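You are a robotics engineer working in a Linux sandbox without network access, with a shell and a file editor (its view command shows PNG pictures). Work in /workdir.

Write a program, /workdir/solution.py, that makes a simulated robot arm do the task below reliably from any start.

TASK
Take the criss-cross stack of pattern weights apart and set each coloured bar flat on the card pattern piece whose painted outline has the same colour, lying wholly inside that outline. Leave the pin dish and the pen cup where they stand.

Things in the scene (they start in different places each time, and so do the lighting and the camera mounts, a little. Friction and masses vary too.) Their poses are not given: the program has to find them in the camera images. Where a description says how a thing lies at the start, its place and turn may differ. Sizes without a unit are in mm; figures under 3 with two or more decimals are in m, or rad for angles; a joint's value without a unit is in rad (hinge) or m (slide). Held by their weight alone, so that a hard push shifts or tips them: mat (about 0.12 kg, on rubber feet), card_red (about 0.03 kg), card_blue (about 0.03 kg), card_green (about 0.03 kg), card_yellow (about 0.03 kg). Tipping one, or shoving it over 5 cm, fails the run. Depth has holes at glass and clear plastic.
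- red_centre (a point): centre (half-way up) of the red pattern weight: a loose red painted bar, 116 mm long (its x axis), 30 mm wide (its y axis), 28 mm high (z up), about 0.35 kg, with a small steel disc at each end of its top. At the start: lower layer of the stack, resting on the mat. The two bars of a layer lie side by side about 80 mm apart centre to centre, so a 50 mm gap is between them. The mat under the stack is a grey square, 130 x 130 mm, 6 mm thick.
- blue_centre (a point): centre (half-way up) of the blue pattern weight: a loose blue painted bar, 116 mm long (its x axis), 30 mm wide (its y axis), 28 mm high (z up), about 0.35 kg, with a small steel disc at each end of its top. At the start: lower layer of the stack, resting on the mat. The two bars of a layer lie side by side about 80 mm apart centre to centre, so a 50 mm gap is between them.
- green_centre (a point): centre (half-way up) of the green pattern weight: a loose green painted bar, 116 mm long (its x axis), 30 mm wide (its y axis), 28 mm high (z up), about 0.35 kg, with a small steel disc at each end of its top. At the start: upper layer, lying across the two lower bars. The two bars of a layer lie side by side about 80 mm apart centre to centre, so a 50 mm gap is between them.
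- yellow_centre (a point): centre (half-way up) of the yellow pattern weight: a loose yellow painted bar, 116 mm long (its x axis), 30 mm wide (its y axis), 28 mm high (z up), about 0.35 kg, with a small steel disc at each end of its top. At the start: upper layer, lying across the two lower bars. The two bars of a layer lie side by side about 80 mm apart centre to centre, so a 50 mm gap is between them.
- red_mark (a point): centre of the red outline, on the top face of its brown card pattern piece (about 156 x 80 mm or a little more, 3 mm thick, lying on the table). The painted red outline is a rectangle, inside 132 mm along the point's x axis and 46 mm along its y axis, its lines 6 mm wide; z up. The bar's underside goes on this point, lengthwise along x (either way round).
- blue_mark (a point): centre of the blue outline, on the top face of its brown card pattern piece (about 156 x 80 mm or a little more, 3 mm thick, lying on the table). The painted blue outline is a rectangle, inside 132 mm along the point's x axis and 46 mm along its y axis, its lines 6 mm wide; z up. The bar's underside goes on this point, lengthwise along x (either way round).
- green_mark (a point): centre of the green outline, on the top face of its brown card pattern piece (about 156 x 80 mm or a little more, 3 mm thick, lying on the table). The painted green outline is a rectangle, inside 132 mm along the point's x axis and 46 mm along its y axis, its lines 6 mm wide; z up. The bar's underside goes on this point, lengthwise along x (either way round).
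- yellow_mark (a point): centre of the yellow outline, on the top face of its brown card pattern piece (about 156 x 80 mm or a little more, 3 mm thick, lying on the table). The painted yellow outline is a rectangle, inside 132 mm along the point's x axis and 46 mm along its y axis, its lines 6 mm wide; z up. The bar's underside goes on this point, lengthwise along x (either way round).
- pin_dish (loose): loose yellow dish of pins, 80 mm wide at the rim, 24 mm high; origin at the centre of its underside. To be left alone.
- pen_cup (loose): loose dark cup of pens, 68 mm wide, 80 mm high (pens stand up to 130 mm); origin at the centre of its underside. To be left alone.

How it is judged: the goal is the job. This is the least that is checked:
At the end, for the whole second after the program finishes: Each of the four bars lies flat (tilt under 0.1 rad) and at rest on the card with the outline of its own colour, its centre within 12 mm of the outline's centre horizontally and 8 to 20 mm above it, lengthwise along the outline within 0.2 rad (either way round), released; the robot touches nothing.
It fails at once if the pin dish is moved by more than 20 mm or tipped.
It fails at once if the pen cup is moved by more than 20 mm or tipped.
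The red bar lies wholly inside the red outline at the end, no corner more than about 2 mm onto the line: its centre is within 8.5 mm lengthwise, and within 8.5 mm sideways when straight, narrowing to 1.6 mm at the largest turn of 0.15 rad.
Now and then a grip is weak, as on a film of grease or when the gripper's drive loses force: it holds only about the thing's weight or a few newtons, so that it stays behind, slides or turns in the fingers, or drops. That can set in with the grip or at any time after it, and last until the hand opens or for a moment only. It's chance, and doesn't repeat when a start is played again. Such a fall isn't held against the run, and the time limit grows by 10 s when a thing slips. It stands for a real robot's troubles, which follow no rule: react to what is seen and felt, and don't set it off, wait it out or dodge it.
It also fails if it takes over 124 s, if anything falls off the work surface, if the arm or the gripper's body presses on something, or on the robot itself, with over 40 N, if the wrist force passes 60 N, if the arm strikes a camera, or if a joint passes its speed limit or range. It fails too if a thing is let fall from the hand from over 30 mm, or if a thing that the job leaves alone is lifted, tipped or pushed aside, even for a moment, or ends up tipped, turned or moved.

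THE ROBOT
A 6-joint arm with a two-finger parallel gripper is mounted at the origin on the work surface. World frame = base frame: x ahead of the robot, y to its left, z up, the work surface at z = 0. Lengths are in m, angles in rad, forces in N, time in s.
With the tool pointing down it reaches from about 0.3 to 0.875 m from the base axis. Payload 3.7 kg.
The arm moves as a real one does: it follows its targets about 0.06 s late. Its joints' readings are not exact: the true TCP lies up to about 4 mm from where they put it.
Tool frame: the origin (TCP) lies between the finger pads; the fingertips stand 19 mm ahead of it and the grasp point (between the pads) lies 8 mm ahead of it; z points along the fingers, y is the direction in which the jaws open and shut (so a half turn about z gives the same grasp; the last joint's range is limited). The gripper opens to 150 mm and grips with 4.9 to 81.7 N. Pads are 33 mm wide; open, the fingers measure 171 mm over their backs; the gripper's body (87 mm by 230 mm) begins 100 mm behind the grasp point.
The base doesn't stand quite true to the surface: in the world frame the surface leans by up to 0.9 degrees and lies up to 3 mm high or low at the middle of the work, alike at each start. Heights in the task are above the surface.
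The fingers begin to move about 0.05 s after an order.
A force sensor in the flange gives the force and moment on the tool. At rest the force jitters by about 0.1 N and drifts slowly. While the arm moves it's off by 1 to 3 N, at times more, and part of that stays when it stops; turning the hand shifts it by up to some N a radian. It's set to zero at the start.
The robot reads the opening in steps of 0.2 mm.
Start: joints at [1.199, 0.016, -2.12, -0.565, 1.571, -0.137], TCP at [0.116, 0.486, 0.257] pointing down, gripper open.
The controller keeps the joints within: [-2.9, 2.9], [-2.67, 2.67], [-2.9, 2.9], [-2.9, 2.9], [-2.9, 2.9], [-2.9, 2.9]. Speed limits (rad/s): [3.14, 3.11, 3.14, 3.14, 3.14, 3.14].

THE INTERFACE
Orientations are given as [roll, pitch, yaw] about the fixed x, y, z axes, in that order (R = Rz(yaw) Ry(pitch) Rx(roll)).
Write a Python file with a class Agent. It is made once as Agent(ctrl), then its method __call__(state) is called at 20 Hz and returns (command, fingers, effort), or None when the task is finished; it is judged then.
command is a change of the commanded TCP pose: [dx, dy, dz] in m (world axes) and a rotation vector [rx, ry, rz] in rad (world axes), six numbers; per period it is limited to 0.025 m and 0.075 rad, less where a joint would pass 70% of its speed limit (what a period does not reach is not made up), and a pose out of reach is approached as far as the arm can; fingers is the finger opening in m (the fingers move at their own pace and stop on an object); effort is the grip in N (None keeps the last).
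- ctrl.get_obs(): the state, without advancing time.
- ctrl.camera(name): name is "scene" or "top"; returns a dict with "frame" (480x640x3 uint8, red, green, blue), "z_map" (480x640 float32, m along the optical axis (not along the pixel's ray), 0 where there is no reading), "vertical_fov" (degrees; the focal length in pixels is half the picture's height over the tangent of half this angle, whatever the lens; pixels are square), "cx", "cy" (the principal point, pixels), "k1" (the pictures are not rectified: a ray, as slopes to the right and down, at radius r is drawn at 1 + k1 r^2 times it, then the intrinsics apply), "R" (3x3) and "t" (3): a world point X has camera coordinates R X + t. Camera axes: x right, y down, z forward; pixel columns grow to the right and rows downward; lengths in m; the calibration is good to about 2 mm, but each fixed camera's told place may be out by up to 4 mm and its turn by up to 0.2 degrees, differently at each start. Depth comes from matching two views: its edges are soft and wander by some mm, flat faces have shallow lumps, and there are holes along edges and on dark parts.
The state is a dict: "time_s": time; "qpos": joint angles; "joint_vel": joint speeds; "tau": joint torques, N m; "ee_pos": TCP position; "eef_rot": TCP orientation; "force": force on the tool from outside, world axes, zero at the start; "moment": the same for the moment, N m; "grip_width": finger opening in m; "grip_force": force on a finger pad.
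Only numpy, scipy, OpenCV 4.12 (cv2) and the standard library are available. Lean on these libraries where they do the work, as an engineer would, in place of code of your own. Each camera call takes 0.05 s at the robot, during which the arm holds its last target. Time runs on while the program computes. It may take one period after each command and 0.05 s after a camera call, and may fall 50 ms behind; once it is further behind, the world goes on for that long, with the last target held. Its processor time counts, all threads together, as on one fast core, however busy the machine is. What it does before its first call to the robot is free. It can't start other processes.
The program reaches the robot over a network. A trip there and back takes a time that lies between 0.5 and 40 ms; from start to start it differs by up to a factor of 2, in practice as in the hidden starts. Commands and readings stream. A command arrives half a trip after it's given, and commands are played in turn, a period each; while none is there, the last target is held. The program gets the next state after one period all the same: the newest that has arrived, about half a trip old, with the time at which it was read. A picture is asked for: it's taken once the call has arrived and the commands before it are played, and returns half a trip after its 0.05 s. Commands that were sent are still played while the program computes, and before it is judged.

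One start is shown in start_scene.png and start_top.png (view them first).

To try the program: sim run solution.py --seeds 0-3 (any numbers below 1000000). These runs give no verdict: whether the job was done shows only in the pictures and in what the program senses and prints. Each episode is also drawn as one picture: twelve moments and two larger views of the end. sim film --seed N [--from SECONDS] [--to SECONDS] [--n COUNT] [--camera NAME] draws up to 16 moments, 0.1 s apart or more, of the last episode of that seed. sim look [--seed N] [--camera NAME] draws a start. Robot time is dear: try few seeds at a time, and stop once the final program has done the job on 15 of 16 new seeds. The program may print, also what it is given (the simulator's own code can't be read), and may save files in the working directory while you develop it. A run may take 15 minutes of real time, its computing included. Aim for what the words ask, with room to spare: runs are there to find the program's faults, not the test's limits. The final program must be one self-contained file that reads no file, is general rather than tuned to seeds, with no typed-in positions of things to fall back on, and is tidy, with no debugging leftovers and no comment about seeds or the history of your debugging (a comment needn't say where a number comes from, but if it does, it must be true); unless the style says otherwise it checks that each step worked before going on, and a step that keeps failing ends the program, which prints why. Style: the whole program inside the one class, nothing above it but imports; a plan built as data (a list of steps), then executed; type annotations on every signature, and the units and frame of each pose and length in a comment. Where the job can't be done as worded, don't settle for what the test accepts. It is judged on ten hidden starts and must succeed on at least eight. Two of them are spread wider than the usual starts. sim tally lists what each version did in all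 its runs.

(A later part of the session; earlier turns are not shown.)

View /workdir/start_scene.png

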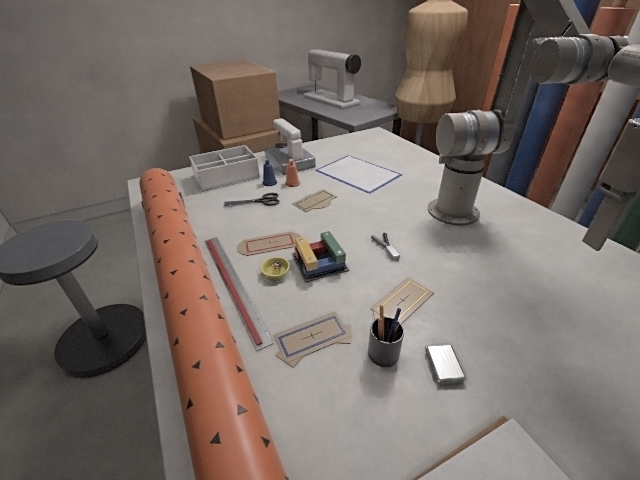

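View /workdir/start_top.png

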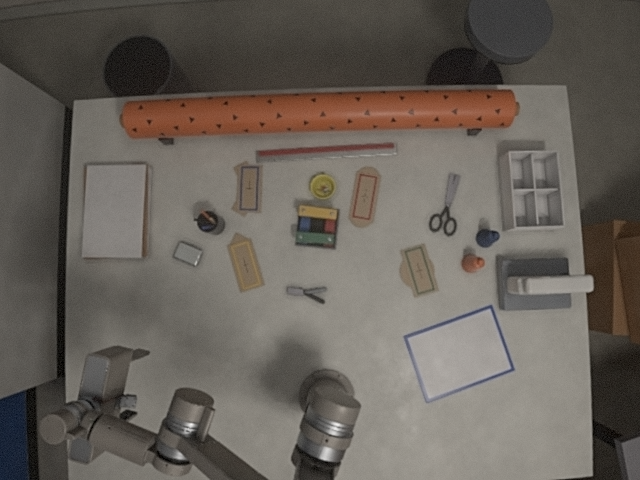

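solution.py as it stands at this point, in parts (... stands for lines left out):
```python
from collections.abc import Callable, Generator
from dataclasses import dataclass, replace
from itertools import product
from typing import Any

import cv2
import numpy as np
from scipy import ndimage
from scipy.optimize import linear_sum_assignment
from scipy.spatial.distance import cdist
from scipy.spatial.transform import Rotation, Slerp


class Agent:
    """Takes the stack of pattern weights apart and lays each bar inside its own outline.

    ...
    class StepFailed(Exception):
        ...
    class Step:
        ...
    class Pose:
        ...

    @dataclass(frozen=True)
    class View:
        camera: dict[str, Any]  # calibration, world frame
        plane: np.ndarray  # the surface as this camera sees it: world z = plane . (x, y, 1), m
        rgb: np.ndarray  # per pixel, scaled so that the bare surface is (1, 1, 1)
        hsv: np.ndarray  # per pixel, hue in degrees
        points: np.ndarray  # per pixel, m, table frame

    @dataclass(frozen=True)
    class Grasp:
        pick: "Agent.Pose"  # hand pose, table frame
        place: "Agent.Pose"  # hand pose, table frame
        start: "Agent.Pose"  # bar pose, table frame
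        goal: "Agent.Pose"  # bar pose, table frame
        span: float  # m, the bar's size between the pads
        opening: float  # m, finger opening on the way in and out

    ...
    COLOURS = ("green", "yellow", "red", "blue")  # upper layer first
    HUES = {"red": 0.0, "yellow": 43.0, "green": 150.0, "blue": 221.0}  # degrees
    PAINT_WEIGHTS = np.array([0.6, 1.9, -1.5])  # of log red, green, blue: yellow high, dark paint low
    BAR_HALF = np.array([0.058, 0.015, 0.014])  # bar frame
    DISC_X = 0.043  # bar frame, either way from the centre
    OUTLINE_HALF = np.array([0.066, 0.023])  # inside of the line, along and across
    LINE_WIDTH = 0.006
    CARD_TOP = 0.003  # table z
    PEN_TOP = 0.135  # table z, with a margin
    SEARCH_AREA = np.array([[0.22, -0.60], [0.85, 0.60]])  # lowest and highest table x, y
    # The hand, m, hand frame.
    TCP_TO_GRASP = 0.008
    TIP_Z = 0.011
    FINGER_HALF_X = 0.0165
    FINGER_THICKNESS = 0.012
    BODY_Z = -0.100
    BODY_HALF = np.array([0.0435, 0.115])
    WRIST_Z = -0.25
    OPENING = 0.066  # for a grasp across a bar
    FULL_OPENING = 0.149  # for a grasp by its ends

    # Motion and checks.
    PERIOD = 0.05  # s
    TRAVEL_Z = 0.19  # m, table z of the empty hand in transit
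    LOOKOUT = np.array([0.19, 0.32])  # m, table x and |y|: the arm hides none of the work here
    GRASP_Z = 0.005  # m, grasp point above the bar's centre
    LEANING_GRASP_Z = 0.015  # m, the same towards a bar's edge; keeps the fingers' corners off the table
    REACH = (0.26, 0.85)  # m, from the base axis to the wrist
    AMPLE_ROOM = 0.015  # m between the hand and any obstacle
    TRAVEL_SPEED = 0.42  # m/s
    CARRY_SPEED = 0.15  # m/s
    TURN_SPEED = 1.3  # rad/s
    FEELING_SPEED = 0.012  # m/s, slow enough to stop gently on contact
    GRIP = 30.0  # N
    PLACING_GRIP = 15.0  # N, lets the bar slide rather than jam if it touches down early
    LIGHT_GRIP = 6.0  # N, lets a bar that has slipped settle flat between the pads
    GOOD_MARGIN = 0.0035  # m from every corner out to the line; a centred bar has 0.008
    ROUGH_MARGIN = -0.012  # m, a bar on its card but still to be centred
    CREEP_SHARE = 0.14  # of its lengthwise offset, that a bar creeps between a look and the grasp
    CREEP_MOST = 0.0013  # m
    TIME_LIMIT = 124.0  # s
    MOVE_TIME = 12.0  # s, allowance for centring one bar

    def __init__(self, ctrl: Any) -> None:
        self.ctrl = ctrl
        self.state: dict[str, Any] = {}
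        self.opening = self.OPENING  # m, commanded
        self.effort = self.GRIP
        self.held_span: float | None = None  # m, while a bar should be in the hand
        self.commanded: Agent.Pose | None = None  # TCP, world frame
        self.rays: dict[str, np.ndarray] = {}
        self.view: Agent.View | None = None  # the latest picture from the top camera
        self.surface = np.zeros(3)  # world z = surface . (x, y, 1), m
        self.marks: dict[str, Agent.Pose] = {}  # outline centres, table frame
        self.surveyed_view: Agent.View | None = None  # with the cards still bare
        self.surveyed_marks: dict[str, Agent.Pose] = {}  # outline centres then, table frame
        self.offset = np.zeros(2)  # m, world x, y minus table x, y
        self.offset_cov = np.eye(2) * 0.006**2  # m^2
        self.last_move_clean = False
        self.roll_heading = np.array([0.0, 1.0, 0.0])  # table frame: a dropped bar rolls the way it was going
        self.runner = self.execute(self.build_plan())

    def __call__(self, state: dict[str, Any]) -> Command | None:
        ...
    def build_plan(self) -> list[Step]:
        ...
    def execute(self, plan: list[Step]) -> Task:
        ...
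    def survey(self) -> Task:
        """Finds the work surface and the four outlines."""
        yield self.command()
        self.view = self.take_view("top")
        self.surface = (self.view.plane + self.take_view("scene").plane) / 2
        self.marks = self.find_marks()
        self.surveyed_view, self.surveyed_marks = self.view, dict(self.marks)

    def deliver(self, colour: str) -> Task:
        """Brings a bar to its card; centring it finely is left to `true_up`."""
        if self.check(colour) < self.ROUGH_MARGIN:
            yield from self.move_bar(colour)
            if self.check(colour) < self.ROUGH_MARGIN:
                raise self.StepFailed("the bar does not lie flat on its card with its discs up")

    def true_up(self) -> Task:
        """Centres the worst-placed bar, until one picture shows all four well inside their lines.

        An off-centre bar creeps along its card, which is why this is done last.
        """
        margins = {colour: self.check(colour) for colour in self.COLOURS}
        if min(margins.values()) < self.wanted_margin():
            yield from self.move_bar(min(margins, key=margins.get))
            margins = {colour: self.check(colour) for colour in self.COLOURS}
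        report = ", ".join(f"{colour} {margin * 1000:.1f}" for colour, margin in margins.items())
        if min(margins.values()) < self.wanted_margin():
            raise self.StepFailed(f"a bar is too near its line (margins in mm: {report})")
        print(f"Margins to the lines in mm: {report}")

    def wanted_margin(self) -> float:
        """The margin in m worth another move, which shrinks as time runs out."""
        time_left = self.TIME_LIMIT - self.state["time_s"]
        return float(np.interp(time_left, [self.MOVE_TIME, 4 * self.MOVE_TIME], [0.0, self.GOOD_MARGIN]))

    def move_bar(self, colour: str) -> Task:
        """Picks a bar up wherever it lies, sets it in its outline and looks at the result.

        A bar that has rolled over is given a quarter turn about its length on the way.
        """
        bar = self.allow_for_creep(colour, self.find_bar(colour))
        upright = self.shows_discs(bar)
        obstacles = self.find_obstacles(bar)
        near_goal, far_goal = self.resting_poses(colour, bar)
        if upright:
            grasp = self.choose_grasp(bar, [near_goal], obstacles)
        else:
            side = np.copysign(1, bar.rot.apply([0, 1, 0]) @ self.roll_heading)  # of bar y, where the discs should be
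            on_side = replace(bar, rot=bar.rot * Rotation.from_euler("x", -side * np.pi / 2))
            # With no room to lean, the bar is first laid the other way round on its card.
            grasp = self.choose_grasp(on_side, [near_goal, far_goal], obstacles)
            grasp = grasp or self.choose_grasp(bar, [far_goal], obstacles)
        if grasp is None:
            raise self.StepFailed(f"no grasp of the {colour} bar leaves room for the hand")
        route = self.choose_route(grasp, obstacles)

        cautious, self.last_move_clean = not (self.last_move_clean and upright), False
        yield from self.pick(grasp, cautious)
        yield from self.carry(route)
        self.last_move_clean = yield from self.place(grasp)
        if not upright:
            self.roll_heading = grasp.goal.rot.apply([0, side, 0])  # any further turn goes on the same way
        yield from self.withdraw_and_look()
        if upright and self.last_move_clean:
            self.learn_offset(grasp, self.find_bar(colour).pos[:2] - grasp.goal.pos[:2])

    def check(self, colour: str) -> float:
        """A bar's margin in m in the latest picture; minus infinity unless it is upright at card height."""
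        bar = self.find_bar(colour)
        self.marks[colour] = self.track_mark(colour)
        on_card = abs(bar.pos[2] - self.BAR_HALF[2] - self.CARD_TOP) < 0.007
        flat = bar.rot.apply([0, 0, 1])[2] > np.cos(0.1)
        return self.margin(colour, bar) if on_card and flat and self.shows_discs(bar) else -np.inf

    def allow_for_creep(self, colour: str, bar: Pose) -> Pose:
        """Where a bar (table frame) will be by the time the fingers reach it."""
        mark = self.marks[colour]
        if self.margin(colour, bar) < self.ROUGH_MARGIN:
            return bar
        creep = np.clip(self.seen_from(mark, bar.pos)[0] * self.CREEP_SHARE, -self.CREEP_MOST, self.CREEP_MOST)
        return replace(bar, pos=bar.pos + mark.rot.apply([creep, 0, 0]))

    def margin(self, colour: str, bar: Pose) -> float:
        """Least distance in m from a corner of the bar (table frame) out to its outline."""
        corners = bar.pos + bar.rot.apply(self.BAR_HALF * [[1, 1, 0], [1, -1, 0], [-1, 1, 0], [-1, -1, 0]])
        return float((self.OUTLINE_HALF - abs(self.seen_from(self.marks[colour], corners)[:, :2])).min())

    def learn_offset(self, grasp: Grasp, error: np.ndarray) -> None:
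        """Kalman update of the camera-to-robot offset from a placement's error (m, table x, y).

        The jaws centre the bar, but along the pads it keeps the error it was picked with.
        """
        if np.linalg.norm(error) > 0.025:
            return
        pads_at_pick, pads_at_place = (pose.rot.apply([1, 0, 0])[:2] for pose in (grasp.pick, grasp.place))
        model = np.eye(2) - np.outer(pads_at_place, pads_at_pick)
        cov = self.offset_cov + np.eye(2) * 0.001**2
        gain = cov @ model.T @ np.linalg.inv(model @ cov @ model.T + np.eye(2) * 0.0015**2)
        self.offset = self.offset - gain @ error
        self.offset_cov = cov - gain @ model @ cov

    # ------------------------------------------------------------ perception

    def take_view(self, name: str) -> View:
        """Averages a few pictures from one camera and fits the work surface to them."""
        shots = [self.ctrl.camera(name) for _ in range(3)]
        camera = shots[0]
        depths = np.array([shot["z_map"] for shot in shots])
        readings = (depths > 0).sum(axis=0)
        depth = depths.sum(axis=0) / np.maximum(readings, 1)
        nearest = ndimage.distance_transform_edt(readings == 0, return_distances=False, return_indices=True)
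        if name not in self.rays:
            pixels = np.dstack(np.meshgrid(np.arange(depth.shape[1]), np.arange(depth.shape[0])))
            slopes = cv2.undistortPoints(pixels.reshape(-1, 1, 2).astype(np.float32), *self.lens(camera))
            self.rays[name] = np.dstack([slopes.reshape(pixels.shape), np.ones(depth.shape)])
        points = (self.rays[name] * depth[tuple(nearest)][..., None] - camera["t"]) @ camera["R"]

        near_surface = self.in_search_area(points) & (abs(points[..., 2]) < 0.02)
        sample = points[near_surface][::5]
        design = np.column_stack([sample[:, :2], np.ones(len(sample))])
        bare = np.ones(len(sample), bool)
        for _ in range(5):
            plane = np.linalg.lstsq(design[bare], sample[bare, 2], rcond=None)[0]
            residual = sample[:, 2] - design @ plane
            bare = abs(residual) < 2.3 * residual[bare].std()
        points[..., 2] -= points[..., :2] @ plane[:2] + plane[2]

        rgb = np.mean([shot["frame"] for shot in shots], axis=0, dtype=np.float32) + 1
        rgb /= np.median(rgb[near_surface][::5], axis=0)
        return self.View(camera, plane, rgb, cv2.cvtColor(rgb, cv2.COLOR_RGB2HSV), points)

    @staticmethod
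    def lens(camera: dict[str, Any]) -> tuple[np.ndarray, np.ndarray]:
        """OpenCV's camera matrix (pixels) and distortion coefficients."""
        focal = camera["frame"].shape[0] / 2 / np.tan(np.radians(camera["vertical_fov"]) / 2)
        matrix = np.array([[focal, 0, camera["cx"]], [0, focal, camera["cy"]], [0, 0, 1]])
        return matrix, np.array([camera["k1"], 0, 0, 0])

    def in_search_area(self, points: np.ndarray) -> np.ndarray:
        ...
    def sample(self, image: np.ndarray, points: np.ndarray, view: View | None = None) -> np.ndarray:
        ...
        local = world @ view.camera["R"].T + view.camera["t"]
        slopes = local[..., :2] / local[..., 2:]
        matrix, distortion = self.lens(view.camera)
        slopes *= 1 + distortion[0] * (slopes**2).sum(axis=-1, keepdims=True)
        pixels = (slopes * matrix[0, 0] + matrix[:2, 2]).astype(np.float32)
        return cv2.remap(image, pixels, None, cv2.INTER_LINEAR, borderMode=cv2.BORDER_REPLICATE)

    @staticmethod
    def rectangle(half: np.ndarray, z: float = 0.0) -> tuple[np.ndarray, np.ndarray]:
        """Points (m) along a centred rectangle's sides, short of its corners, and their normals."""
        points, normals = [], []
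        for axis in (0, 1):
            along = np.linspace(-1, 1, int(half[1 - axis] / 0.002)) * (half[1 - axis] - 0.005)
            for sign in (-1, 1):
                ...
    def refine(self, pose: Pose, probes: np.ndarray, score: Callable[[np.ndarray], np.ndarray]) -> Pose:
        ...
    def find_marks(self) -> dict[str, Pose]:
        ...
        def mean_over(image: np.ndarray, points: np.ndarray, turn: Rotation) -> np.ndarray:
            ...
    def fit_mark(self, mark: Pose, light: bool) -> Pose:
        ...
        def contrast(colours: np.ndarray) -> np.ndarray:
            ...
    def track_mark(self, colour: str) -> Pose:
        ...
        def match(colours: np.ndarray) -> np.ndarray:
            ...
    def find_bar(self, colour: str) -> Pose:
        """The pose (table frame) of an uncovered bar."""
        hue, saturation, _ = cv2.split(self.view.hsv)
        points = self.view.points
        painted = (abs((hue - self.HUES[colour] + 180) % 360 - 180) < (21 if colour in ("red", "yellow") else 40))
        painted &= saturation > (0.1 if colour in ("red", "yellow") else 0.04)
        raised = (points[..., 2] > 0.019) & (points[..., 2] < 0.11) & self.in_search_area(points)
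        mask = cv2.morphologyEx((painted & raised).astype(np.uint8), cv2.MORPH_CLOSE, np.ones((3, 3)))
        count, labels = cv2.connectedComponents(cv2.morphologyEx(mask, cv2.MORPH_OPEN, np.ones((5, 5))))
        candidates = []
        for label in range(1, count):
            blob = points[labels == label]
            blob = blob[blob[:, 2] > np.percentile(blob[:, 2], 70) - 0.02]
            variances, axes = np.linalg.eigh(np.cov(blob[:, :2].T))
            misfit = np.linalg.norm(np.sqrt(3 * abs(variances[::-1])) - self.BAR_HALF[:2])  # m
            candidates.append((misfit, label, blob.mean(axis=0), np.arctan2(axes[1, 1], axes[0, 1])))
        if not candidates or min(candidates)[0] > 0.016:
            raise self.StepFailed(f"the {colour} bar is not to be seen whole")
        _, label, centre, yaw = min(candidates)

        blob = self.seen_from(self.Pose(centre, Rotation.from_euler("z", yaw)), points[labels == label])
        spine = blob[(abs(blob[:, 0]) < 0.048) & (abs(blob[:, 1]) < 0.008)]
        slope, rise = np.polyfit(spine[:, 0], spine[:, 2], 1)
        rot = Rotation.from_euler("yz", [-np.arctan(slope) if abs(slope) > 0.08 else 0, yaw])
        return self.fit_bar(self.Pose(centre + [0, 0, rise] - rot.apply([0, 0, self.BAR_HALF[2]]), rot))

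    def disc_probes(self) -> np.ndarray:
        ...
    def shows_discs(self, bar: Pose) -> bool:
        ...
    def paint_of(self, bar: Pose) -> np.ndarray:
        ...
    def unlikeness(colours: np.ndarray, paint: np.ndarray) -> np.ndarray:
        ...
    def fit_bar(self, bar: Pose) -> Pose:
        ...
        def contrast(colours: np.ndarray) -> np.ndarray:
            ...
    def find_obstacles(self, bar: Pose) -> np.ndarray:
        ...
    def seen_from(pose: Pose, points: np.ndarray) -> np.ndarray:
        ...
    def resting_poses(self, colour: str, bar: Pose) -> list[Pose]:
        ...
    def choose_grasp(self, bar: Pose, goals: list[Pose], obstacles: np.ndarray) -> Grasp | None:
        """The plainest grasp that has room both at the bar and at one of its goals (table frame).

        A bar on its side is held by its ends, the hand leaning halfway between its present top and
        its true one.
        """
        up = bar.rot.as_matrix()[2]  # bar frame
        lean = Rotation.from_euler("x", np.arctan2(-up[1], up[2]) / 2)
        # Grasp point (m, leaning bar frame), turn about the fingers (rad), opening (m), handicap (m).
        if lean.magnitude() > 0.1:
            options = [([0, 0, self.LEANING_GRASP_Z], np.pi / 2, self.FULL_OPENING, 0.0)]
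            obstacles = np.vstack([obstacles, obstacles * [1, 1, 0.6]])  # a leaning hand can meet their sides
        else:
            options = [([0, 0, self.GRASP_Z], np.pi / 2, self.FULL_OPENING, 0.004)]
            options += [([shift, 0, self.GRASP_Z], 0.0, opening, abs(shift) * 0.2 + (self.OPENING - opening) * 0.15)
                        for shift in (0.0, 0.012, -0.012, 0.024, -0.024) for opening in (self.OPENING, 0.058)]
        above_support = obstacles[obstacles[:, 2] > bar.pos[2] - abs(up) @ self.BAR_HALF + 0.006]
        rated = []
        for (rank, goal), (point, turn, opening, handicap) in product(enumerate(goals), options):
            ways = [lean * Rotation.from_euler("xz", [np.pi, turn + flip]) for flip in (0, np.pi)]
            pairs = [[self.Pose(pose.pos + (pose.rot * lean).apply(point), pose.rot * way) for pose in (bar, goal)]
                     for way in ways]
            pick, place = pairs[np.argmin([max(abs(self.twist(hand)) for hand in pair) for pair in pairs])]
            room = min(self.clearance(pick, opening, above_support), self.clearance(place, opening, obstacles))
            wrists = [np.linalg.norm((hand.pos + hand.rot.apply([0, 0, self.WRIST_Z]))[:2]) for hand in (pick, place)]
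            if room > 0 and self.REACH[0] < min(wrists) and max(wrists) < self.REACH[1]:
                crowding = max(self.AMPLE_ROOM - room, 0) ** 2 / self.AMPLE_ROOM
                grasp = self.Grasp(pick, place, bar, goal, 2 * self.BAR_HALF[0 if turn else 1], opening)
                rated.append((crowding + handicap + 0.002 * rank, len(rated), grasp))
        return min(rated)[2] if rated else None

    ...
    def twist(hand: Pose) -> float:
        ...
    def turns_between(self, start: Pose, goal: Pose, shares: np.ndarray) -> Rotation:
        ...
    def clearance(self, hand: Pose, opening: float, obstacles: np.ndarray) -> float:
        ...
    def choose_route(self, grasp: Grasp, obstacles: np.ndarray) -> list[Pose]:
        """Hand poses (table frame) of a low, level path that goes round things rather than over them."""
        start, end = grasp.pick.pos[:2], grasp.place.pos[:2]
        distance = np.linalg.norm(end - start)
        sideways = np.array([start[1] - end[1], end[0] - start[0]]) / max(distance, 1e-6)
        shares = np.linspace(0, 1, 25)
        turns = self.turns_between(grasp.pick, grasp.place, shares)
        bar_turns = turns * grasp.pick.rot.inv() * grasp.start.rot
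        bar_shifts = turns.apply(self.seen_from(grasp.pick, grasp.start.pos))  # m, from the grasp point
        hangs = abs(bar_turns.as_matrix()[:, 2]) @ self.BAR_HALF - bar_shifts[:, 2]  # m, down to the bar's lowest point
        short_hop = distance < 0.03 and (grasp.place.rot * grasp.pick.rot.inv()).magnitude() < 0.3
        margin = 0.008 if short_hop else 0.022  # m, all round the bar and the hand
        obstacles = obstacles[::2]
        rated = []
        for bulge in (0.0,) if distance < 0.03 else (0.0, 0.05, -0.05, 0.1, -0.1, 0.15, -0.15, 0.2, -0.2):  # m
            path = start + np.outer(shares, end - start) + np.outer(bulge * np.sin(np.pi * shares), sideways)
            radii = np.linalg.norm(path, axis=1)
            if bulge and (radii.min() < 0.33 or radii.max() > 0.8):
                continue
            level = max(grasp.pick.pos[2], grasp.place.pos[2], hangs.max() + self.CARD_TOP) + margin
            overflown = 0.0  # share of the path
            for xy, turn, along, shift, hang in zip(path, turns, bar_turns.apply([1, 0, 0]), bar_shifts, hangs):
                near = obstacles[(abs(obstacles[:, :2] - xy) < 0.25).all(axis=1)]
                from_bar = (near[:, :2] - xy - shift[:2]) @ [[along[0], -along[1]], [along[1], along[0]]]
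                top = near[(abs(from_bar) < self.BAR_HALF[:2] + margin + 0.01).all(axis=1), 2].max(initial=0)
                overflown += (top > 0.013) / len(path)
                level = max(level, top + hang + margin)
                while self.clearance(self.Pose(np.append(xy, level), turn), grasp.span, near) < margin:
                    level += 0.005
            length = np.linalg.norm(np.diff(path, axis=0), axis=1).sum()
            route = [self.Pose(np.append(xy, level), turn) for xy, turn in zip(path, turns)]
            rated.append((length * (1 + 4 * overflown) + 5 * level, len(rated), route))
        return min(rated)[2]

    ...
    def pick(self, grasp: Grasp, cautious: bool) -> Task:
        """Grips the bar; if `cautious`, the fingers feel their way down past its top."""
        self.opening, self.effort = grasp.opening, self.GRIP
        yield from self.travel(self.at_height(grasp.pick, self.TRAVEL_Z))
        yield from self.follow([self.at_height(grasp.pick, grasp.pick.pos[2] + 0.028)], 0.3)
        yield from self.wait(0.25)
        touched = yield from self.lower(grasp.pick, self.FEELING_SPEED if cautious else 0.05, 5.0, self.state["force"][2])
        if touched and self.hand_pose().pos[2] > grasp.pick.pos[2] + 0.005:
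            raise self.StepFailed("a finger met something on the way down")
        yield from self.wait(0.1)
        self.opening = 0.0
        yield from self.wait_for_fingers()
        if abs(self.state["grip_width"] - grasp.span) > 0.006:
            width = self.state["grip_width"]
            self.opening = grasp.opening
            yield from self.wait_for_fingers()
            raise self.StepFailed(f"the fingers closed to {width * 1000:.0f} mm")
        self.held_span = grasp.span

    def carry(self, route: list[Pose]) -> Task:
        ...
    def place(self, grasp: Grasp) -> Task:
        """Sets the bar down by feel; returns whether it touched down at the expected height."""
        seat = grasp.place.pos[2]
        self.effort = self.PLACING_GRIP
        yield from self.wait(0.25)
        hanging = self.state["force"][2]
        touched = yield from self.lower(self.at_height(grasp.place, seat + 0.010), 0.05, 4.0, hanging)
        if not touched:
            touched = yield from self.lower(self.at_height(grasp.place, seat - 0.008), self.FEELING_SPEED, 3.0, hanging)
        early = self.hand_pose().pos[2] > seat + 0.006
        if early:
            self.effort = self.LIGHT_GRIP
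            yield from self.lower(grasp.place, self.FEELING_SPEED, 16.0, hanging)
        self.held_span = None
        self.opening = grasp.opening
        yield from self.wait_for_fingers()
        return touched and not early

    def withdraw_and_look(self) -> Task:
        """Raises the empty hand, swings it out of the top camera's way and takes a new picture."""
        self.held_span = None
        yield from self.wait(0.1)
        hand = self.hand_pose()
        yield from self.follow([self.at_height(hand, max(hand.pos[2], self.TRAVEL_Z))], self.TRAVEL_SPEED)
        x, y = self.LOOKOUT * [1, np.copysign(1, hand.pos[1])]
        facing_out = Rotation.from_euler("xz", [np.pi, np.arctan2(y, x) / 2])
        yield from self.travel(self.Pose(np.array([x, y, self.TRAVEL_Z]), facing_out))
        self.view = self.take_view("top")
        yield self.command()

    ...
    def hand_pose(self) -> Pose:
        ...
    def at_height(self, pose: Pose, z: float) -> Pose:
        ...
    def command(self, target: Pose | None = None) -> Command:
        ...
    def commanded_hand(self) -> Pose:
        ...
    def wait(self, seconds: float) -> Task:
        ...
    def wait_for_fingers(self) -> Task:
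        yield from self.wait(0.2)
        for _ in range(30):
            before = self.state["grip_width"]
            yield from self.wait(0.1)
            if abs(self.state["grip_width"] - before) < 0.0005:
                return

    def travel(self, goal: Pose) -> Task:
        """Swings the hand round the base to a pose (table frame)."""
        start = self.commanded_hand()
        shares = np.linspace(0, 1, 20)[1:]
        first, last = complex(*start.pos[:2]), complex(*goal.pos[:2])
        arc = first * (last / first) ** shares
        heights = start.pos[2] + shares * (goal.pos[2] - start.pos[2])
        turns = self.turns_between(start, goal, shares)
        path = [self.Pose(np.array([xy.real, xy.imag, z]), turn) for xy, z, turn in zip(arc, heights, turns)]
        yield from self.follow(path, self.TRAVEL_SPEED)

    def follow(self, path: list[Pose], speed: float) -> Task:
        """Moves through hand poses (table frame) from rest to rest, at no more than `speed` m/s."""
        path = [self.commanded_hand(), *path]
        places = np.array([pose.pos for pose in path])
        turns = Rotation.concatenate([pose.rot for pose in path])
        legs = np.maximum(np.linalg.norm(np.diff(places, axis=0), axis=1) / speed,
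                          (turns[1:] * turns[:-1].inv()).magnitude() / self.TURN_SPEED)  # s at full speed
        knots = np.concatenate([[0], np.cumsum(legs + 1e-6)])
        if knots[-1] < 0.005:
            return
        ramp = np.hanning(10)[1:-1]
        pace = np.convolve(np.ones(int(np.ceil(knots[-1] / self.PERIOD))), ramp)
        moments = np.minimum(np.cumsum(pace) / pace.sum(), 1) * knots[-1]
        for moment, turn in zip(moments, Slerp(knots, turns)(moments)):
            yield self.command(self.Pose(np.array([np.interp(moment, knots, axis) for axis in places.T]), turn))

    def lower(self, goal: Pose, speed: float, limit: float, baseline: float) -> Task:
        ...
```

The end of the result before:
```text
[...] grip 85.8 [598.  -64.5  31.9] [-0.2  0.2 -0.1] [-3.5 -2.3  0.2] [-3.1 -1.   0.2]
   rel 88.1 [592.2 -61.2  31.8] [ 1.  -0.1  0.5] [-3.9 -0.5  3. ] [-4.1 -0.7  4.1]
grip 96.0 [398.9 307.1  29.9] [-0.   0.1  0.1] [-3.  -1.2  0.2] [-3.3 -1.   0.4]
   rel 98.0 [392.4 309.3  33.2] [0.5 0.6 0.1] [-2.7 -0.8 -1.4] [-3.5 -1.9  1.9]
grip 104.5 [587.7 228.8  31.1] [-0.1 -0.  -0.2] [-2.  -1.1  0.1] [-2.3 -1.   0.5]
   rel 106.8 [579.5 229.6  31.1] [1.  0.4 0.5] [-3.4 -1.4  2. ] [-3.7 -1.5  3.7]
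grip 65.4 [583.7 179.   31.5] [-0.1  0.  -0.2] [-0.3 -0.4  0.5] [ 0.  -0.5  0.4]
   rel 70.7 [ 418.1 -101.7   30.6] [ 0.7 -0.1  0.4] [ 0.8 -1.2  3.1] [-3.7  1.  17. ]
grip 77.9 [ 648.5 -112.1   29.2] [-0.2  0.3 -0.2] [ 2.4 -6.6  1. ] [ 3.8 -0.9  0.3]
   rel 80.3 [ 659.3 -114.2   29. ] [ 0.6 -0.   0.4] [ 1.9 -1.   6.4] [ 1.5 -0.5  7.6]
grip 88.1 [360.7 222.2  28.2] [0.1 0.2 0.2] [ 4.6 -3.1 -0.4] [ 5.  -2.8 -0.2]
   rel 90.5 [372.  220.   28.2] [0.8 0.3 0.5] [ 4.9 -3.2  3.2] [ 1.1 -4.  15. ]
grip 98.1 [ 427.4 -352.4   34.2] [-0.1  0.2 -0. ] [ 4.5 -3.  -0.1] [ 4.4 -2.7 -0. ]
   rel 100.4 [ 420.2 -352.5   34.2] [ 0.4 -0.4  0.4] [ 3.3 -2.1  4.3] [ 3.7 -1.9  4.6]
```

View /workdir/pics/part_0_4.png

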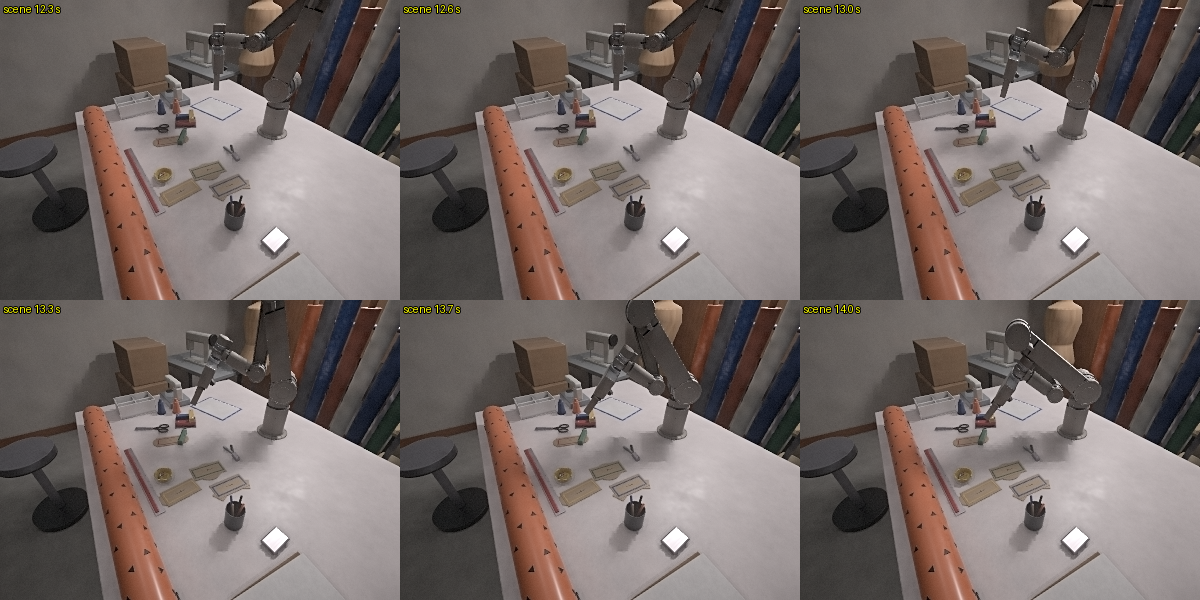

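```bash
cd /workdir; python3 - <<'E'
s=open('solution.py').read()
def rep(a,b):
    global s
    assert a in s,a
    s=s.replace(a,b)
def cut(a,b,new):
    global s
    i=s.index(a);j=s.index(b,i);s=s[:i]+new+s[j:]
cut("    def deliver","    def margin",'''    def deliver(self, colour: str) -> Task:
        """Brings a bar to its card from wherever it lies; centring it finely is left to `true_up`."""
        if self.check(colour) >= self.ROUGH_MARGIN:
            return
        bar = self.find_bar(colour)
        obstacles = self.find_obstacles(bar)
        goals = self.resting_poses(colour, bar)
        upright = self.shows_discs(bar)
        grasp = self.choose_grasp(bar, goals[:1], obstacles) if upright else self.choose_righting(bar, goals, obstacles)
        if grasp is None:
            raise self.StepFailed("no grasp leaves room for the hand and the arm")
        route = self.choose_route(grasp, obstacles)
        rolled_towards = (grasp.goal.rot * bar.rot.inv()).apply(self.roll_heading)

        self.first_sightings.pop(colour, None)
        cautious, self.last_move_clean = not (self.last_move_clean and upright), False
        yield from self.pick(grasp, cautious)
        yield from self.carry(route)
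        self.last_move_clean = yield from self.place(grasp)
        self.roll_heading = rolled_towards  # so that any further quarter turn goes on the same way
        yield from self.withdraw_and_look()
        if self.check(colour) < self.ROUGH_MARGIN:
            raise self.StepFailed("the bar does not lie flat on its card with its discs up")
        if upright and self.last_move_clean:
            self.learn_offset(colour, grasp)

    def true_up(self) -> Task:
        """Centres bars until one picture shows all four well inside their lines.

        An off-centre bar creeps along its card, so this is done last and in one quick round.
        """
        for colour in self.COLOURS:
            yield from self.deliver(colour)
        if min(self.check(colour) for colour in self.COLOURS) < self.wanted_margin():
            grasps = {}
            for colour in self.bars_to_centre():
                grasps[colour] = yield from self.centre(colour)
            yield from self.withdraw_and_look()
            for colour, grasp in grasps.items():
                if grasp is not None and self.check(colour) > 0:
                    self.learn_card_offset(colour, grasp)
        margins = {colour: self.check(colour) for colour in self.COLOURS}
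        report = ", ".join(f"{colour} {margin * 1000:.1f}" for colour, margin in margins.items())
        if min(margins.values()) < self.wanted_margin():
            raise self.StepFailed(f"a bar is too near its line (margins in mm: {report})")
        print(f"Margins to the lines in mm: {report}")

    def wanted_margin(self) -> float:
        """The least margin in m to finish with, which shrinks as time runs out."""
        return float(np.interp(self.time_left(), [2 * self.CENTRING_TIME, 6 * self.CENTRING_TIME], [0.0, self.GOOD_MARGIN]))

    def time_left(self) -> float:
        return self.TIME_LIMIT - self.state["time_s"]

    def bars_to_centre(self) -> list[str]:
        """The bars that would be near their lines by the end of a round, nearest the hand first."""
        bars = {colour: self.find_bar(colour) for colour in self.COLOURS}
        worst_first = sorted(bars, key={colour: self.margin(colour, bar) for colour, bar in bars.items()}.get)
        chosen = worst_first[:1]
        for _ in worst_first[1:]:
            duration = (len(chosen) + 1) * self.CENTRING_TIME
            due = [colour for colour in worst_first if colour not in chosen
                   and self.margin(colour, self.forecast(colour, bars[colour], duration)) < self.GOOD_MARGIN + 0.0005]
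            if due and duration + self.CENTRING_TIME < self.time_left():
                chosen.append(due[0])
        hand = self.hand_pose().pos
        return sorted(chosen, key={colour: abs(bar.pos[1] - hand[1]) for colour, bar in bars.items()}.get)

    def centre(self, colour: str) -> Task:
        """Lifts a bar just off its card and sets it back in the middle; returns the grasp, if any had room."""
        seen = self.find_bar(colour)
        bar = self.forecast(colour, seen, self.CENTRING_TIME / 2)
        goal = self.at_height(self.resting_poses(colour, bar)[0], bar.pos[2])
        grasp = self.choose_grasp(bar, [goal], self.find_obstacles(seen))
        if grasp is None:
            print(f"No room to centre the {colour} bar.")
            return None
        shift = np.append(self.card_offsets.get(colour, self.offset) - self.offset, 0)
        pick, place = (replace(hand, pos=hand.pos + shift) for hand in (grasp.pick, grasp.place))
        del self.first_sightings[colour]
        yield from self.pick(replace(grasp, pick=pick), cautious=False)
        self.effort = self.PLACING_GRIP
        yield from self.follow([self.at_height(hand, pick.pos[2] + 0.008) for hand in (pick, place)] + [place], 0.04)
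        yield from self.wait(0.15)
        yield from self.release(grasp)
        return grasp

    def check(self, colour: str) -> float:
        """A bar's margin in m in the latest picture; minus infinity unless it is upright at card height."""
        bar = self.find_bar(colour)
        if colour not in self.view.tracked:
            self.marks[colour] = self.track_mark(colour)
            self.view.tracked.add(colour)
        on_card = abs(bar.pos[2] - self.BAR_HALF[2] - self.CARD_TOP) < 0.007
        flat = bar.rot.apply([0, 0, 1])[2] > np.cos(0.1)
        if not (on_card and flat and self.shows_discs(bar)):
            return -np.inf
        self.first_sightings.setdefault(colour, (self.view.time, self.seen_from(self.marks[colour], bar.pos)[0]))
        return self.margin(colour, bar)

    def forecast(self, colour: str, bar: Pose, seconds: float) -> Pose:
        """Where a bar seen on its card (table frame) will have crept to, `seconds` from now.

        Its speed is the one seen since it was set down, weighed against the usual one.
        """
        mark = self.marks[colour]
        along = self.seen_from(mark, bar.pos)[0]
        first_time, first_along = self.first_sightings[colour]
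        usual = np.clip(along * self.CREEP_RATE, -self.CREEP_SPEED, self.CREEP_SPEED)
        weight = 10.0  # s of watching that the usual speed is worth
        speed = (along - first_along + usual * weight) / (self.view.time - first_time + weight)
        creep = speed * (self.state["time_s"] + seconds - self.view.time)
        return replace(bar, pos=bar.pos + mark.rot.apply([creep, 0, 0]))

''')
cut("    def learn_offset","    # ------------------------------------------------------------ perc",'''    def learn_offset(self, colour: str, grasp: Grasp) -> None:
        """Kalman update of the camera-to-robot offset from where a delivered bar is seen to lie.

        The jaws centre the bar, but along the pads it keeps the error it was picked with.
        """
        error = self.find_bar(colour).pos[:2] - grasp.goal.pos[:2]  # m, table frame
        pads_at_pick, pads_at_place = (hand.rot.apply([1, 0, 0])[:2] for hand in (grasp.pick, grasp.place))
        model = np.eye(2) - np.outer(pads_at_place, pads_at_pick)
        cov = self.offset_cov + np.eye(2) * 0.001**2
        gain = cov @ model.T @ np.linalg.inv(model @ cov @ model.T + np.eye(2) * 0.0015**2)
        self.card_offsets[colour] = self.offset
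        self.learn_card_offset(colour, grasp)
        self.offset = self.offset - gain @ error
        self.offset_cov = cov - gain @ model @ cov

    def learn_card_offset(self, colour: str, grasp: Grasp) -> None:
        """Corrects the offset at one card by the error, across the jaws, of the bar just set on it."""
        jaws = grasp.place.rot.apply([0, 1, 0])[:2]
        error = self.find_bar(colour).pos[:2] - grasp.goal.pos[:2]  # m, table frame
        self.card_offsets[colour] = self.card_offsets.get(colour, self.offset) - jaws * (jaws @ error)

''')
rep("        shift = np.append(self.card_offsets.get(colour, self.offset) - self.offset, 0)\n","        jaws = grasp.place.rot.apply([0, 1, 0])\n        shift = jaws * (jaws[:2] @ (self.card_offsets.get(colour, self.offset) - self.offset))\n")
rep("        self.last_move_clean = False\n","        self.card_offsets: dict[str, np.ndarray] = {}  # m, the same offset as found at each card\n        self.first_sightings: dict[str, tuple[float, float]] = {}  # s, and m along the outline, since set down\n        self.last_move_clean = False\n")
rep("        points: np.ndarray  # per pixel, m, table frame\n","        points: np.ndarray  # per pixel, m, table frame\n        time: float  # s\n        bars: dict[str, \"Agent.Pose\"] = field(default_factory=dict)  # those found in it so far, table frame\n        tracked: set[str] = field(default_factory=set)  # cards followed into it so far\n")
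rep("dataclass, replace","dataclass, field, replace")
rep("cv2.COLOR_RGB2HSV), points)",'cv2.COLOR_RGB2HSV), points, self.state["time_s"])')
rep('''        """The pose (table frame) of an uncovered bar."""
''','''        """The pose (table frame) of an uncovered bar in the latest picture, taking its top for the true one."""
        if colour not in self.view.bars:
            self.view.bars[colour] = self.fit_bar(self.spot_bar(colour))
        return self.view.bars[colour]

    def spot_bar(self, colour: str) -> Pose:
        """The rough pose (table frame) of the raised patch of a colour that is most like a bar."""
''')
rep("return self.fit_bar(self.Pose(centre + [0, 0, rise] - rot.apply([0, 0, self.BAR_HALF[2]]), rot))","return self.Pose(centre + [0, 0, rise] - rot.apply([0, 0, self.BAR_HALF[2]]), rot)")
cut("    ROUGH_MARGIN","    def __init__",'''    ROUGH_MARGIN = -0.016  # m, a bar on its card but still to be centred
    CREEP_RATE = 0.04  # 1/s, a bar's usual creeping speed over its lengthwise offset
    CREEP_SPEED = 0.0002  # m/s, where that levels off
    TIME_LIMIT = 124.0  # s
    CENTRING_TIME = 5.0  # s, allowance for centring one bar, or for the look afterwards

''')
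rep('''            wrists = [np.linalg.norm((hand.pos + hand.rot.apply([0, 0, self.WRIST_Z]))[:2]) for hand in (pick, place)]
            if room > 0 and self.REACH[0] < min(wrists) and max(wrists) < self.REACH[1]:
''','''            if room > 0 and self.is_reachable(pick) and self.is_reachable(place):
''')
rep('''    @staticmethod
    def twist''','''    def choose_righting(self, bar: Pose, goals: list[Pose], obstacles: np.ndarray) -> Grasp | None:
        """A grasp that gives a rolled bar a quarter turn back on its way to a goal (table frame).

        Failing that, one that lays it on its card unturned, where it can be righted next.
        """
        side = np.copysign(1, bar.rot.apply([0, 1, 0]) @ self.roll_heading)  # of bar y, where the discs should be
        roll = Rotation.from_euler("x", -side * np.pi / 2)
        grasp = self.choose_grasp(replace(bar, rot=bar.rot * roll), goals, obstacles)
        for goal in goals:
            if grasp is None and self.choose_grasp(replace(goal, rot=goal.rot * roll), goals, obstacles):
                grasp = self.choose_grasp(bar, [goal], obstacles)
        return grasp

    def is_reachable(self, hand: Pose) -> bool:
        """Whether the arm can take a hand pose (table frame); leaning towards the base folds it up."""
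        wrist = np.linalg.norm((hand.pos + hand.rot.apply([0, 0, self.WRIST_Z]))[:2])
        return bool(max(self.REACH[0], np.linalg.norm(hand.pos[:2]) - 0.035) < wrist < self.REACH[1])

    @staticmethod
    def twist''')
rep("WRIST_Z = -0.25","WRIST_Z = -0.29")
rep("REACH = (0.26, 0.85)  # m, from the base axis to the wrist","REACH = (0.35, 0.84)  # m, from the base axis to the wrist, with the hand at the table\n    EASY_REACH = (0.42, 0.75)  # m, the same, for the middle of a route")
cut("        short_hop = ","        obstacles = obstacles[::2]","        margin = 0.022  # m, all round the bar and the hand\n")
rep("for bulge in (0.0,) if distance < 0.03 else (0.0,","for bulge in (0.0,")
rep('''            if bulge and (radii.min() < 0.33 or radii.max() > 0.8):
                continue
''','''            strain = abs(radii - np.clip(radii, *self.EASY_REACH)).max()  # m
''')
rep("+ 5 * level, len","+ 5 * level + 30 * strain, len")
rep('''        yield from self.travel(self.at_height(grasp.pick, self.TRAVEL_Z))
        yield from self.follow([self.at_height(grasp.pick, grasp.pick.pos[2] + 0.028)], 0.3)
''','''        yield from self.travel(self.at_height(grasp.pick, grasp.pick.pos[2] + 0.028))
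''')
rep('''            self.opening = grasp.opening
            yield from self.wait_for_fingers()
            raise''','''            yield from self.release(grasp)
            raise''')
rep('''        self.held_span = None
        self.opening = grasp.opening
        yield from self.wait_for_fingers()
        return touched and not early
''','''        yield from self.release(grasp)
        return touched and not early

    def release(self, grasp: Grasp) -> Task:
        self.held_span, self.opening = None, grasp.opening
        yield from self.wait_for_fingers()
''')
cut("        yield from self.wait(0.1)\n        hand = self.hand_pose()","        facing_out",'''        x, y = self.LOOKOUT * [1, np.copysign(1, self.hand_pose().pos[1])]
''')
rep('''        self.view = self.take_view("top")
        yield self.command()
''','''        self.view = self.take_view("top")
        yield self.command()
''')
rep('''to a pose (table frame)."""
        start = self.commanded_hand()
        shares = np.linspace(0, 1, 20)[1:]''','''to a pose (table frame), rising to the transit height on the way."""
        start = self.commanded_hand()
        shares = np.linspace(0, 1, 20)''')
rep("        heights = start.pos[2] + shares * (goal.pos[2] - start.pos[2])\n","")
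rep('''xy.imag, z]), turn) for xy, z, turn in zip(arc, heights, turns)]
        yield from self.follow(path,''','''xy.imag, self.TRAVEL_Z]), turn) for xy, turn in zip(arc, turns)]
        yield from self.follow([*path, goal],''')
rep("from rest to rest, at no more than `speed` m/s.","from rest to rest, at up to `speed` m/s, rounding corners.")
cut("        ramp = np.hanning","    def lower",'''        count = int(np.ceil(knots[-1] / self.PERIOD))
        moments = np.pad(np.linspace(0, knots[-1], count + 1), (6, 7), mode="edge")
        track = np.column_stack([moments, *(np.interp(moments, knots, axis) for axis in places.T)])
        window = np.hanning(10)[1:-1, None]
        track = convolve(track, window / window.sum(), mode="valid")
        for place, turn in zip(track[:, 1:], Slerp(knots, turns)(np.clip(track[:, 0], 0, knots[-1]))):
            yield self.command(self.Pose(place, turn))

''')
rep("from scipy.spatial.distance","from scipy.signal import convolve\nfrom scipy.spatial.distance")
rep("tries=10","tries=6");rep("tries=5","tries=7")
rep('''        yield from self.wait(0.2)
        for _ in range(30):
            before = self.state["grip_width"]
            yield from self.wait(0.1)
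            if abs(self.state["grip_width"] - before) < 0.0005:''','''        yield from self.wait(0.2)
        for _ in range(30):
            before = self.state["grip_width"]
            yield from self.wait(0.1)
            arrived = abs(self.state["grip_width"] - self.opening) < 0.006
            if arrived or abs(self.state["grip_width"] - before) < 0.0005:''')
open('solution.py','w').write(s)
s=open('logtail.py').read()
i=s.index("    def learn_offset")
s=s[:i]+'''    def learn_card_offset(s,c,g):
        super().learn_card_offset(c,g);print('   err',c,((s.find_bar(c).pos-g.goal.pos)[:2]*1000).round(1),'offset',(s.offset*1000).round(1))
'''
open('logtail.py','w').write(s)
E
cat > droptail.py <<'E'
    def carry(s,r):
        s.phase='carry';s.seen=getattr(s,"seen",[]);first=s.cur not in s.seen;s.seen.append(s.cur)
        if not first or s.cur!=s.COLOURS[s.id%4]:
            yield from _Base.carry(s,r);return
        yield from s.follow(r[:1],0.12)
        k=np.random.default_rng(s.id).integers(12,26)
        for i,c in enumerate(s.follow(r[1:],0.25)):
            yield (c[0],s.held_span+0.004,c[2]) if k<=i<k+5 else c
    def deliver(s,c):
        s.cur=c;yield from _Base.deliver(s,c)
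E
cat solution.py logtail.py droptail.py > dbg.py; sim run dbg.py --seeds 2,4,6
```

```text
seed 2: stopped at 58.17 s: the program stopped with an error, or used up its computing time (58.17 s, 1.48 s of it while the program computed)
  peaks (forces smoothed over 0.04 s; joint_speed as a share of its limit): {'wrist_N': 6.49, 'joint_speed': 0.66}
  printed:
    Traceback (most recent call last):
      File "/workdir/dbg.py", line 826, in __call__
        r=super().__call__(st)
      File "/workdir/dbg.py", line 131, in __call__
        return next(self.runner, None)
      File "/workdir/dbg.py", line 146, in execute
        yield from getattr(self, step.action)(*step.arguments)
      File "/workdir/dbg.py", line 200, in true_up
        grasps[colour] = yield from self.centre(colour)
                         ^^^^^^^^^^^^^^^^^^^^^^^^^^^^^^
      File "/workdir/dbg.py", line 245, in centre
        yield from self.pick(replace(grasp, pick=pick), cautious=False)
                   ~~~~~~~~~^^^^^^^^^^^^^^^^^^^^^^^^^^^^^^^^^^^^^^^^^^^
    TypeError: Agent.pick() got an unexpected keyword argument 'cautious'
    0.0 pick [ 0.458 -0.153  0.054] [0.583 0.232 0.022] 0.03 0.066 lean [-0.  0.  1.] [-0.  0.  1.]
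       seat err [ 0.3  0.2 -0.1] True
       err green [-1.4  2.7] offset [0. 0.]
    15.4 pick [ 0.531 -0.184  0.053] [0.543 0.094 0.022] 0.03 0.066 lean [-0.  0.  1.] [0. 0. 1.]
    20.9 s, deliver yellow: the bar slipped out of the fingers
    22.9 pick [ 0.499 -0.012  0.029] [0.545 0.104 0.028] 0.116 0.149 lean [0.1 0.7 0.7] [0.2 0.7 0.7]
       seat err [ 0.4  0.1 -1.8] True
    36.7 pick [ 0.513 -0.132  0.025] [ 0.594 -0.058  0.022] 0.03 0.066 lean [0. 0. 1.] [0. 0. 1.]
       seat err [ 0.3  0.1 -1.2] True
       err red [1.1 1.3] offset [-1.4 -2.6]
    46.3 pick [ 0.479 -0.204  0.024] [0.396 0.312 0.022] 0.03 0.066 lean [0. 0. 1.] [0. 0. 1.]
       seat err [ 0.2  0.3 -2. ] True
       err blue [ 1.2 -0.2] offset [-2.6 -3.4]
seed 4: stopped at 60.85 s: the program stopped with an error, or used up its computing time (60.85 s, 1.33 s of it while the program computed)
  peaks (forces smoothed over 0.04 s; joint_speed as a share of its limit): {'wrist_N': 7.28, 'joint_speed': 0.63}
  printed:
    Traceback (most recent call last):
      File "/workdir/dbg.py", line 826, in __call__
        r=super().__call__(st)
      File "/workdir/dbg.py", line 131, in __call__
        return next(self.runner, None)
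      File "/workdir/dbg.py", line 146, in execute
        yield from getattr(self, step.action)(*step.arguments)
      File "/workdir/dbg.py", line 200, in true_up
        grasps[colour] = yield from self.centre(colour)
                         ^^^^^^^^^^^^^^^^^^^^^^^^^^^^^^
      File "/workdir/dbg.py", line 245, in centre
        yield from self.pick(replace(grasp, pick=pick), cautious=False)
                   ~~~~~~~~~^^^^^^^^^^^^^^^^^^^^^^^^^^^^^^^^^^^^^^^^^^^
    TypeError: Agent.pick() got an unexpected keyword argument 'cautious'
    0.0 pick [ 0.428 -0.356  0.052] [0.493 0.095 0.022] 0.03 0.058 lean [-0.  0.  1.] [0. 0. 1.]
       seat err [ 0.2  0.1 -1.8] True
       err green [-4.7 -0.2] offset [0. 0.]
    16.6 pick [ 0.356 -0.324  0.053] [0.653 0.148 0.022] 0.03 0.066 lean [-0.  0.  1.] [-0.  0.  1.]
       seat err [0.2 0.2 0.7] True
       err yellow [-3.1 -1.2] offset [ 6.4 -0.6]
    30.0 pick [ 0.406 -0.304  0.024] [ 0.549 -0.209  0.022] 0.116 0.149 lean [ 0. -0.  1.] [ 0. -0.  1.]
       seat err [ 0.3 -0.1 -0.4] True
       err red [ 4.7 -5.1] offset [ 9.5 -0.4]
    40.2 pick [ 0.375 -0.38   0.024] [0.462 0.222 0.022] 0.116 0.149 lean [-0.  0.  1.] [-0.  0.  1.]
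    45.8 s, deliver blue: the bar slipped out of the fingers
    48.1 pick [ 0.436 -0.182  0.02 ] [0.462 0.222 0.022] 0.03 0.066 lean [0. 0. 1.] [0. 0. 1.]
       seat err [0.2 0.2 0.6] True
       err blue [ 2.2 -2.1] offset [ 4.6 -1.1]
seed 6: stopped at 54.83 s: the program stopped with an error, or used up its computing time (54.83 s, 1.29 s of it while the program computed)
  peaks (forces smoothed over 0.04 s; joint_speed as a share of its limit): {'wrist_N': 8.82, 'joint_speed': 0.59}
  printed:
    Traceback (most recent call last):
      File "/workdir/dbg.py", line 826, in __call__
        r=super().__call__(st)
      File "/workdir/dbg.py", line 131, in __call__
        return next(self.runner, None)
      File "/workdir/dbg.py", line 146, in execute
        yield from getattr(self, step.action)(*step.arguments)
      File "/workdir/dbg.py", line 200, in true_up
        grasps[colour] = yield from self.centre(colour)
                         ^^^^^^^^^^^^^^^^^^^^^^^^^^^^^^
      File "/workdir/dbg.py", line 245, in centre
        yield from self.pick(replace(grasp, pick=pick), cautious=False)
                   ~~~~~~~~~^^^^^^^^^^^^^^^^^^^^^^^^^^^^^^^^^^^^^^^^^^^
    TypeError: Agent.pick() got an unexpected keyword argument 'cautious'
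    0.1 pick [0.684 0.08  0.054] [0.523 0.255 0.022] 0.03 0.066 lean [-0.  0.  1.] [-0.  0.  1.]
    9.0 s, deliver green: the bar slipped out of the fingers
    10.7 pick [0.523 0.179 0.019] [0.523 0.254 0.022] 0.03 0.066 lean [-0.  0.  1.] [-0.  0.  1.]
       seat err [ 0.2  0.2 -0.8] True
       err green [0.4 1.5] offset [0. 0.]
    20.8 pick [0.606 0.1   0.053] [ 0.465 -0.     0.022] 0.03 0.066 lean [-0.  0.  1.] [0. 0. 1.]
       seat err [ 0.1  0.1 -2. ] True
       err yellow [-3.  -0.9] offset [-0.7 -1.2]
    31.1 pick [0.655 0.13  0.024] [ 0.462 -0.313  0.022] 0.03 0.066 lean [0. 0. 1.] [0. 0. 1.]
       seat err [ 0.1  0.1 -3. ] True
       err red [ 4.8 -1.8] offset [ 3.6 -0.5]
    44.1 pick [0.635 0.053 0.025] [ 0.519 -0.103  0.022] 0.03 0.066 lean [0. 0. 1.] [-0.  0.  1.]
       seat err [ 0.2  0.1 -1.3] True
       err blue [ 2.8 -0.5] offset [ 3.8 -0.3]
seed 2 drawn, picture: /workdir/pics/film_26_2.png
seed 4 drawn, picture: /workdir/pics/film_26_4.png
seed 6 drawn, picture: /workdir/pics/film_26_6.png
3 run
```

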